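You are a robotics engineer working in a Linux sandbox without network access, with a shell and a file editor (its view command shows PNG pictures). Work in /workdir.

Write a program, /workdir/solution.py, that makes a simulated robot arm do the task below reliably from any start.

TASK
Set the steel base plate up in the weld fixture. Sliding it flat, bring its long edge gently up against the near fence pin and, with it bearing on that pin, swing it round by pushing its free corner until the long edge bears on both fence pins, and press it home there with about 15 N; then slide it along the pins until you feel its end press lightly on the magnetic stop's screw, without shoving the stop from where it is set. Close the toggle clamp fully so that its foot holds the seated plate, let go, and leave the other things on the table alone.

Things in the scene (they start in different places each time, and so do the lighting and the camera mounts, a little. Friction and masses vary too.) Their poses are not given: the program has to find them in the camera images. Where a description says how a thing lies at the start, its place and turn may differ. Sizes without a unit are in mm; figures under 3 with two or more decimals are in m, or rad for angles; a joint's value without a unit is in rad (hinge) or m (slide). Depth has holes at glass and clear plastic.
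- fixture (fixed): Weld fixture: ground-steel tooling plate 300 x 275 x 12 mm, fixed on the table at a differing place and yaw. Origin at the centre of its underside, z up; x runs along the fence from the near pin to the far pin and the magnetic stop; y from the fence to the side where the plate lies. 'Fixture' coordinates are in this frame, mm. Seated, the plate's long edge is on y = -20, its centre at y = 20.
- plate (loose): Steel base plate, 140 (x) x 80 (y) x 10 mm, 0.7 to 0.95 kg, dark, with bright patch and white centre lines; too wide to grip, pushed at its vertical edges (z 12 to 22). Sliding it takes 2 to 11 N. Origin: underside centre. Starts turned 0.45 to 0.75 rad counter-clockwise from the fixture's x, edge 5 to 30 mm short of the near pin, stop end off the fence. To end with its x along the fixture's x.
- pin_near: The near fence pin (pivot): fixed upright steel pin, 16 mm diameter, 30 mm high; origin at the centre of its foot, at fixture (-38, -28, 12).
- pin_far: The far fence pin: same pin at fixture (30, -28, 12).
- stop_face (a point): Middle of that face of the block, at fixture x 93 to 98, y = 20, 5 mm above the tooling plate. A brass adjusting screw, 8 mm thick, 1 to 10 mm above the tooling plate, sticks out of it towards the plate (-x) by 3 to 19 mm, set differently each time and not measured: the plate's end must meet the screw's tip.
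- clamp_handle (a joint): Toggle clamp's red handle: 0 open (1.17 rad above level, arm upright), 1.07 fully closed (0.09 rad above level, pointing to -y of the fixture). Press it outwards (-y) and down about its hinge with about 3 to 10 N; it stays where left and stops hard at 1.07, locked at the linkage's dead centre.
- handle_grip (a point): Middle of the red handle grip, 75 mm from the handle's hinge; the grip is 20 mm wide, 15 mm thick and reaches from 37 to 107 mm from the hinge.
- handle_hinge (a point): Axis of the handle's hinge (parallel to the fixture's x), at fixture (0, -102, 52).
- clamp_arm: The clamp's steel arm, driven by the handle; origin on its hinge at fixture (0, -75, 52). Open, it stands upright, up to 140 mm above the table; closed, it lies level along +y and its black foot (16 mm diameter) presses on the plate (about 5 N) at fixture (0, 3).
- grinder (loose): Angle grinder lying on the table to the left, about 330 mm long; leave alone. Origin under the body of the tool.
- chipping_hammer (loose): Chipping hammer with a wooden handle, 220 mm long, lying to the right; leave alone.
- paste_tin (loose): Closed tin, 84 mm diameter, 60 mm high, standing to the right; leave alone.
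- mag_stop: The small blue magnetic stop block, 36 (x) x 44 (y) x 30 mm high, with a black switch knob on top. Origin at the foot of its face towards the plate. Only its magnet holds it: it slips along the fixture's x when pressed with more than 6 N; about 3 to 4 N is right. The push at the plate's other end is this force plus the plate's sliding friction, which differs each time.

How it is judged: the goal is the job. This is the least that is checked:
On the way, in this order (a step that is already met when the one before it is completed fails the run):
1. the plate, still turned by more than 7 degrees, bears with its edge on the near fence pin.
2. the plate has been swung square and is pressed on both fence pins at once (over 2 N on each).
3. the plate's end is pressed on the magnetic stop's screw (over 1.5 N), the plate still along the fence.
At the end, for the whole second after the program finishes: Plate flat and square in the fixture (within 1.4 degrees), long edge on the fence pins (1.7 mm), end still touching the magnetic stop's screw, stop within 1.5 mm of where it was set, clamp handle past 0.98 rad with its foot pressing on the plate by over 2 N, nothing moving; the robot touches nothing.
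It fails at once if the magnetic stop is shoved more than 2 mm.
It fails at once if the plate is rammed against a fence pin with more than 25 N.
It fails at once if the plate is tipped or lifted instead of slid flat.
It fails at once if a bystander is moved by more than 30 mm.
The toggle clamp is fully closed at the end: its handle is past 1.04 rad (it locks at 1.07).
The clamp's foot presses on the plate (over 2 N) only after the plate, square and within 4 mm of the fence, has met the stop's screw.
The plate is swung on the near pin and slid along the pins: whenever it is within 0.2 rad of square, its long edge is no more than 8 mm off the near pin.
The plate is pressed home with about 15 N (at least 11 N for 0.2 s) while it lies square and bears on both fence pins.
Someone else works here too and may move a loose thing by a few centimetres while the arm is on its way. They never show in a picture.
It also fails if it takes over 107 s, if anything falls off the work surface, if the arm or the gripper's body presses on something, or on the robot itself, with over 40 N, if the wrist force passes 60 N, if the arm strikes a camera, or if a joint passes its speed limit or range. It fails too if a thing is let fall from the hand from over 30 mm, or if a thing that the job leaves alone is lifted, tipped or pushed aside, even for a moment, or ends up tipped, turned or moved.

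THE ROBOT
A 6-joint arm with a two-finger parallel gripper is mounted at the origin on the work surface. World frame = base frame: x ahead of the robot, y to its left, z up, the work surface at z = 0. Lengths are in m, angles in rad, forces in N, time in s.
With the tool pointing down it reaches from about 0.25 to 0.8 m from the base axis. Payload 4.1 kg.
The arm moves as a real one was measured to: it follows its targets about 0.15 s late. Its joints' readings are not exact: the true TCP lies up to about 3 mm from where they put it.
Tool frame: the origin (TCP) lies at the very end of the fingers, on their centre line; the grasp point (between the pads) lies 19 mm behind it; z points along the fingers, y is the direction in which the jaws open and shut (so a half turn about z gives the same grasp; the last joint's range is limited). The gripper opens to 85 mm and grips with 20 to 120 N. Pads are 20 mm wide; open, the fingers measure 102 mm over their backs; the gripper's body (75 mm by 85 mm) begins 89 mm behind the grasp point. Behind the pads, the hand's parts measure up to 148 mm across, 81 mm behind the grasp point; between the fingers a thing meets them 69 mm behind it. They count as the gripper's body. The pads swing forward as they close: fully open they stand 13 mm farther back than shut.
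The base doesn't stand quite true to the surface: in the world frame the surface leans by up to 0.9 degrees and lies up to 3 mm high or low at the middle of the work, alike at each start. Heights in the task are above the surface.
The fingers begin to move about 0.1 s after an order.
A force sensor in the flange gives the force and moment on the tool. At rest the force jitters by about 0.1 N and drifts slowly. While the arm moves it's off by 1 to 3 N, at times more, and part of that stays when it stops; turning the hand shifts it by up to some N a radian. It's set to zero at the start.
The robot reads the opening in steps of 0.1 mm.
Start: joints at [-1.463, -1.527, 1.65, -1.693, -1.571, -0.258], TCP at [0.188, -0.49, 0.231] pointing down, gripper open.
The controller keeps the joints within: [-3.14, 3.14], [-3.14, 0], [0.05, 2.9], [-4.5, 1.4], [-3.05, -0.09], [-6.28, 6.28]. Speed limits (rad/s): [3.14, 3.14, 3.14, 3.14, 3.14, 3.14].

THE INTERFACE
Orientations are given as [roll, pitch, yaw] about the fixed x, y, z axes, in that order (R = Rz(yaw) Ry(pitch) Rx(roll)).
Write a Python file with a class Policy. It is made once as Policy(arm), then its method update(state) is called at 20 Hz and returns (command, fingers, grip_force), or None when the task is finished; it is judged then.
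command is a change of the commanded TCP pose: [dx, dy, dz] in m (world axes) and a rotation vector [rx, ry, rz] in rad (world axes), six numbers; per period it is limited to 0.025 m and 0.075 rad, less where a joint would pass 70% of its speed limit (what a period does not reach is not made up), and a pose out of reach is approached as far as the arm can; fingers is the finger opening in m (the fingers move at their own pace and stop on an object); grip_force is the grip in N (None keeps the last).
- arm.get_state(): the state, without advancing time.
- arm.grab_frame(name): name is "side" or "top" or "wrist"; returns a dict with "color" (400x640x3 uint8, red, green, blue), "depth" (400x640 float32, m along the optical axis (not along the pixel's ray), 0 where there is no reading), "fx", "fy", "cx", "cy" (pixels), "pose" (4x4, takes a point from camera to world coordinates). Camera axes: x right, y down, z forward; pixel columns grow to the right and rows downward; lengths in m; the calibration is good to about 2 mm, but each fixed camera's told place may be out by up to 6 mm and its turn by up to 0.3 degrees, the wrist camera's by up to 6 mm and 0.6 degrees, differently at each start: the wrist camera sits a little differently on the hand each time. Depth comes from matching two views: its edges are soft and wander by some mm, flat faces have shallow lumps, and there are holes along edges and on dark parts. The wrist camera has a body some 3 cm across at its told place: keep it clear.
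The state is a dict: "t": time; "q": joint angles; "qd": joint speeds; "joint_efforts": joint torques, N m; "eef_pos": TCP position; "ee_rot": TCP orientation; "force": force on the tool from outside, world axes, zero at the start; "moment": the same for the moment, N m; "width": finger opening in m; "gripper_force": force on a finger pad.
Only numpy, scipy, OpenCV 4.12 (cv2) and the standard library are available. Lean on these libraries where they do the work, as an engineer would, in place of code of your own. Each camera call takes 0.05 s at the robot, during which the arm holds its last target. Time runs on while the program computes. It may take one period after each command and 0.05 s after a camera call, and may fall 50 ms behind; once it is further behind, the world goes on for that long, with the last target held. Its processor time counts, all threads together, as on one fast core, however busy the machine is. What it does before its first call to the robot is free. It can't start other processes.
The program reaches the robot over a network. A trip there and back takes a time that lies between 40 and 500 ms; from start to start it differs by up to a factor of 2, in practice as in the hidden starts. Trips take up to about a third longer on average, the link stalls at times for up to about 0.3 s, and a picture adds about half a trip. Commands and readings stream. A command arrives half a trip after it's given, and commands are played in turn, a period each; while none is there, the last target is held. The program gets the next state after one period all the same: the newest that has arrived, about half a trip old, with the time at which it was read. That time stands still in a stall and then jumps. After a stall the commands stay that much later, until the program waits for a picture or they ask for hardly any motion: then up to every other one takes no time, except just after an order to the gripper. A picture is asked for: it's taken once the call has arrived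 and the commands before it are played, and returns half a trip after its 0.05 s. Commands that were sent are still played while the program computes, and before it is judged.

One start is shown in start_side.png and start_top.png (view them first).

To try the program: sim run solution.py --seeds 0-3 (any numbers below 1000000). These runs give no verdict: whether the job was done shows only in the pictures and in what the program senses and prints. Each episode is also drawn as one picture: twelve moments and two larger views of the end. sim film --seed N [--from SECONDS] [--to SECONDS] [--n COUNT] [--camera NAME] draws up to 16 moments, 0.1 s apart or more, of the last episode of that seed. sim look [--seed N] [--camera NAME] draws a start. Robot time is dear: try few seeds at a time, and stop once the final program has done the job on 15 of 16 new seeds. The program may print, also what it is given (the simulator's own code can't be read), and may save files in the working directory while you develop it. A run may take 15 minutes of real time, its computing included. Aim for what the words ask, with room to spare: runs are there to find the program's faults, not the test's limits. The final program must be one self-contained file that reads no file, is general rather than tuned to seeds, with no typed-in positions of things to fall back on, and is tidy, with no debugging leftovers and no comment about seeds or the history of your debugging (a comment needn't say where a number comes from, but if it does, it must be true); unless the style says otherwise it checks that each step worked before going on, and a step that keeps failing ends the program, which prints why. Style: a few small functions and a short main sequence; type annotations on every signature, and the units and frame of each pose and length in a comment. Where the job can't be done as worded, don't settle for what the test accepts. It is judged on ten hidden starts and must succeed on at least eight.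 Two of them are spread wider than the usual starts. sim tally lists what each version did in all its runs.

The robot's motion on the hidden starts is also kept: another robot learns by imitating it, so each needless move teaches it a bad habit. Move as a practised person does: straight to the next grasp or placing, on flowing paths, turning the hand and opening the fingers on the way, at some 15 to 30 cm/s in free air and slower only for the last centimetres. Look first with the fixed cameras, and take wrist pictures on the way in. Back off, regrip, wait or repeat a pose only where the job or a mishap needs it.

View /workdir/start_side.png

View /workdir/start_top.png

```bash
cd /workdir; ls -la; sim --help; sim run --help; sim look --help; sim film --help; nproc; python3 -c "import matplotlib; print(matplotlib.__version__)"
```

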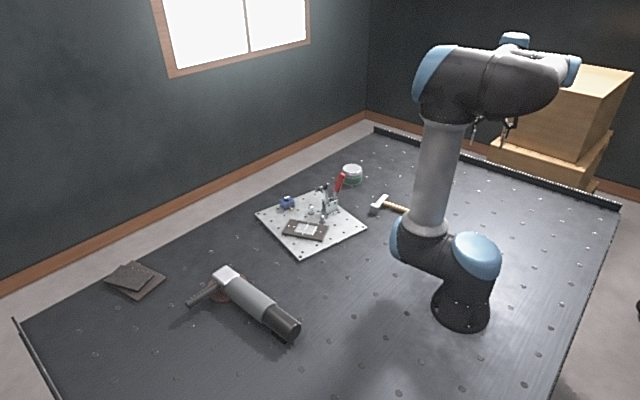

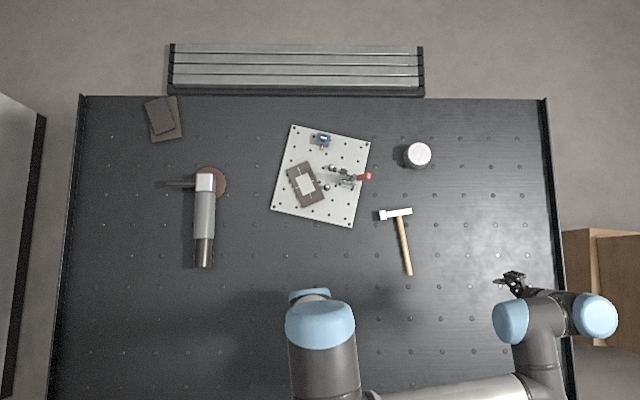

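```text
total 712
drwxr-xr-x  3 agent agent   4096 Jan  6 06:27 .
drwxr-xr-x 23 root  root    4096 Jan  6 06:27 ..
drwxr-xr-x  2 agent agent   4096 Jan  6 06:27 pics
-rw-r--r--  1 agent agent 358192 Jan  1  1970 start_side.png
-rw-r--r--  1 agent agent 355032 Jan  1  1970 start_top.png
usage: sim [-h] {run,look,film,tally} ...

positional arguments:
  {run,look,film,tally}

options:
  -h, --help            show this help message and exit
usage: sim run [-h] [--seeds SEEDS] [--film] program

positional arguments:
  program

options:
  -h, --help     show this help message and exit
  --seeds SEEDS
  --film
usage: sim look [-h] [--seed SEED] [--camera CAMERA]

options:
  -h, --help       show this help message and exit
  --seed SEED
  --camera CAMERA
usage: sim film [-h] [--seed SEED] [--from START] [--to STOP] [--n N]
                [--camera CAMERA]

options:
  -h, --help       show this help message and exit
  --seed SEED
  --from START
  --to STOP
  --n N
  --camera CAMERA
4
Traceback (most recent call last):
  File "<string>", line 1, in <module>
    import matplotlib; print(matplotlib.__version__)
    ^^^^^^^^^^^^^^^^^
ModuleNotFoundError: No module named 'matplotlib'
```

```bash
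cd /workdir; mkdir -p dev; cat > dev/cap.py <<'E'
import numpy as np, pickle, time
class Policy:
    def __init__(s, arm):
        s.arm=arm
        st=arm.get_state(); print(st)
        d={n:arm.grab_frame(n) for n in ("top","side","wrist")}
        d['st']=st
        for n in ("top","side","wrist"): print(n,{k:v for k,v in d[n].items() if k not in('color','depth')})
        print(arm.get_state()['t'])
        pickle.dump(d,open('/workdir/dev/cap_%d.pkl'%(time.time()*1000),'wb'))
    def update(s,st):
        return None
E
sim run dev/cap.py --seeds 0-3; ls dev pics; sim look --seed 0 --camera wrist
```

```text
seed 0: ran (2.15 s)
  peaks (forces smoothed over 0.04 s; joint_speed as a share of its limit): {'wrist_N': 0.03, 'joint_speed': 0.0}
  printed:
    {'t': 0.0, 'q': array([-1.463112, -1.527108,  1.649616, -1.6932  , -1.5708  , -0.25812 ]), 'qd': array([ 0.00034734, -0.00026804, -0.00025404, -0.00072964, -0.00046791,
           -0.00012988]), 'joint_efforts': array([-2.92544990e-01, -2.42796621e+01, -2.30039944e+01, -2.58255607e+00,
           -8.53274981e-03,  1.71196170e-02]), 'eef_pos': array([ 0.18777677, -0.49024966,  0.23115494]), 'ee_rot': array([-3.14156957e+00,  1.01808248e-04, -1.20499200e+00]), 'force': array([0., 0., 0.]), 'moment': array([-4.26964389e-05, -6.00752536e-04,  3.63401457e-04]), 'gripper_force': 0.0, 'width': 0.085412}
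    top {'fx': 387.96904377522225, 'fy': 387.96904377522225, 'cx': 322.18202284522187, 'cy': 194.90324226339925, 'pose': array([[ 0.02232907, -0.9790004 ,  0.20263175,  0.25056429],
           [-0.99969025, -0.01963594,  0.01529155, -0.03175253],
           [-0.01099157, -0.20291044, -0.97913561,  1.2816913 ],
           [ 0.        ,  0.        ,  0.        ,  1.        ]])}
    side {'fx': 377.3032818696302, 'fy': 377.3032818696302, 'cx': 323.85555598220867, 'cy': 204.8145689136493, 'pose': array([[-0.74127494, -0.384037  ,  0.55047893, -0.18746349],
           [-0.67098384,  0.44487804, -0.59318143,  0.72570822],
           [-0.01709237, -0.809073  , -0.58745956,  0.82309713],
           [ 0.        ,  0.        ,  0.        ,  1.        ]])}
    wrist {'fx': 435.2720313853283, 'fy': 435.2720313853283, 'cx': 328.04733286078476, 'cy': 198.5285873606057, 'pose': array([[-9.33912164e-01, -3.46883921e-01, -8.64847644e-02,
             2.20402819e-01],
           [-3.57502528e-01,  9.06245236e-01,  2.25635801e-01,
            -5.54326868e-01],
           [ 1.06974555e-04,  2.41642541e-01, -9.70365329e-01,
             4.19872596e-01],
           [ 0.00000000e+00,  0.00000000e+00,  0.00000000e+00,
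             1.00000000e+00]])}
    0.775
seed 1: ran (2.22 s)
  peaks (forces smoothed over 0.04 s; joint_speed as a share of its limit): {'wrist_N': 0.03, 'joint_speed': 0.0}
  printed:
    {'t': 0.0, 'q': array([-1.4631  , -1.527096,  1.649604, -1.693212, -1.5708  , -0.258096]), 'qd': array([-0.00035643,  0.00022807, -0.00010394, -0.00034844,  0.00149045,
            0.00075811]), 'joint_efforts': array([ -0.28324619, -24.3358919 , -22.98277133,  -2.57618798,
             0.03885189,   0.03989914]), 'eef_pos': array([ 0.1877836 , -0.49025615,  0.23115592]), 'ee_rot': array([-3.14157264e+00,  9.02062690e-05, -1.20500400e+00]), 'force': array([0., 0., 0.]), 'moment': array([0.00696306, 0.00464177, 0.00262376]), 'gripper_force': 0.0, 'width': 0.085412}
    top {'fx': 387.96904377522225, 'fy': 387.96904377522225, 'cx': 322.18202284522187, 'cy': 194.90324226339925, 'pose': array([[-0.11604205, -0.97113539,  0.20839936,  0.24996681],
           [-0.99311141,  0.11687599, -0.00835066, -0.01081618],
           [-0.01624726, -0.20793281, -0.97800817,  1.26387913],
           [ 0.        ,  0.        ,  0.        ,  1.        ]])}
    side {'fx': 377.3032818696302, 'fy': 377.3032818696302, 'cx': 323.85555598220867, 'cy': 204.8145689136493, 'pose': array([[-0.75323291, -0.3780389 ,  0.53826274, -0.17097531],
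           [-0.6576106 ,  0.44990127, -0.60426579,  0.72320359],
           [-0.01372911, -0.80912016, -0.58748283,  0.81892232],
           [ 0.        ,  0.        ,  0.        ,  1.        ]])}
    wrist {'fx': 435.2720313853283, 'fy': 435.2720313853283, 'cx': 328.04733286078476, 'cy': 198.5285873606057, 'pose': array([[-9.33912129e-01, -3.46884012e-01, -8.64847840e-02,
             2.20401699e-01],
           [-3.57502621e-01,  9.06245200e-01,  2.25635797e-01,
            -5.54327212e-01],
           [ 1.06970105e-04,  2.41642544e-01, -9.70365328e-01,
             4.19865683e-01],
           [ 0.00000000e+00,  0.00000000e+00,  0.00000000e+00,
             1.00000000e+00]])}
    0.8333
seed 2: ran (1.92 s)
  peaks (forces smoothed over 0.04 s; joint_speed as a share of its limit): {'wrist_N': 0.03, 'joint_speed': 0.0}
  printed:
    {'t': 0.0, 'q': array([-1.463088, -1.527096,  1.649604, -1.6932  , -1.570812, -0.258084]), 'qd': array([-4.83339578e-04, -4.07334756e-04,  1.41229050e-03,  6.11096764e-05,
            9.97329136e-04, -8.78203581e-04]), 'joint_efforts': array([-2.92390945e-01, -2.43736902e+01, -2.30056702e+01, -2.58341091e+00,
           -4.64183559e-03, -3.09209555e-02]), 'eef_pos': array([ 0.1877854 , -0.49025061,  0.23115472]), 'ee_rot': array([-3.14158118e+00,  1.04871820e-04, -1.20500400e+00]), 'force': array([0., 0., 0.]), 'moment': array([-0.00010689,  0.00101158,  0.00076283]), 'gripper_force': 0.0, 'width': 0.085412}
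    top {'fx': 387.96904377522225, 'fy': 387.96904377522225, 'cx': 322.18202284522187, 'cy': 194.90324226339925, 'pose': array([[ 0.14180235, -0.96876482,  0.20343749,  0.24778327],
           [-0.98978958, -0.1357616 ,  0.04342084, -0.03948987],
           [-0.01444558, -0.20751748, -0.97812464,  1.2647045 ],
           [ 0.        ,  0.        ,  0.        ,  1.        ]])}
    side {'fx': 377.3032818696302, 'fy': 377.3032818696302, 'cx': 323.85555598220867, 'cy': 204.8145689136493, 'pose': array([[-0.72935806, -0.39694777,  0.55719771, -0.18599572],
           [-0.68412712,  0.42005762, -0.59625639,  0.73399502],
           [ 0.0026275 , -0.81607847, -0.57793515,  0.82716609],
           [ 0.        ,  0.        ,  0.        ,  1.        ]])}
    wrist {'fx': 435.2720313853283, 'fy': 435.2720313853283, 'cx': 328.04733286078476, 'cy': 198.5285873606057, 'pose': array([[-9.33912001e-01, -3.46884352e-01, -8.64847979e-02,
             2.20400129e-01],
           [-3.57502955e-01,  9.06245060e-01,  2.25635831e-01,
            -5.54337026e-01],
           [ 1.06881839e-04,  2.41642581e-01, -9.70365319e-01,
             4.19859639e-01],
           [ 0.00000000e+00,  0.00000000e+00,  0.00000000e+00,
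             1.00000000e+00]])}
    0.5667
seed 3: ran (1.99 s)
  peaks (forces smoothed over 0.04 s; joint_speed as a share of its limit): {'wrist_N': 0.03, 'joint_speed': 0.0}
  printed:
    {'t': 0.0, 'q': array([-1.463088, -1.527096,  1.649592, -1.6932  , -1.570776, -0.258096]), 'qd': array([-0.00065094,  0.00055715,  0.00087649,  0.00026369,  0.00017962,
           -0.00063921]), 'joint_efforts': array([-3.28280545e-01, -2.44371951e+01, -2.30153306e+01, -2.53530314e+00,
            1.55930398e-02, -6.18195438e-03]), 'eef_pos': array([ 0.18779691, -0.49025367,  0.23116058]), 'ee_rot': array([-3.14154943e+00,  8.40805070e-05, -1.20499200e+00]), 'force': array([0., 0., 0.]), 'moment': array([-0.00548163,  0.00085857,  0.00417879]), 'gripper_force': 0.0, 'width': 0.085412}
    top {'fx': 387.96904377522225, 'fy': 387.96904377522225, 'cx': 322.18202284522187, 'cy': 194.90324226339925, 'pose': array([[ 0.0147844 , -0.98633109,  0.16411092,  0.2766097 ],
           [-0.99973145, -0.01165239,  0.02003108, -0.04348219],
           [-0.01784499, -0.16436299, -0.98623849,  1.29762908],
           [ 0.        ,  0.        ,  0.        ,  1.        ]])}
    side {'fx': 377.3032818696302, 'fy': 377.3032818696302, 'cx': 323.85555598220867, 'cy': 204.8145689136493, 'pose': array([[-7.38512255e-01, -4.02547978e-01,  5.40883329e-01,
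            -1.70029395e-01],
           [-6.74239513e-01,  4.39904687e-01, -5.93198910e-01,
             7.36318766e-01],
           [ 8.53910174e-04, -8.02769576e-01, -5.96288754e-01,
             8.16088010e-01],
           [ 0.00000000e+00,  0.00000000e+00,  0.00000000e+00,
             1.00000000e+00]])}
    wrist {'fx': 435.2720313853283, 'fy': 435.2720313853283, 'cx': 328.04733286078476, 'cy': 198.5285873606057, 'pose': array([[-9.33912106e-01, -3.46884099e-01, -8.64846816e-02,
             2.20401848e-01],
           [-3.57502681e-01,  9.06245133e-01,  2.25635972e-01,
            -5.54330099e-01],
           [ 1.06790994e-04,  2.41642671e-01, -9.70365296e-01,
             4.19868098e-01],
           [ 0.00000000e+00,  0.00000000e+00,  0.00000000e+00,
             1.00000000e+00]])}
    0.6333
4 run
dev:
cap.py
cap_1799216887186.pkl
cap_1799216887307.pkl
cap_1799216887898.pkl
cap_1799216888590.pkl

pics:
picture: /workdir/pics/look_1.png
```

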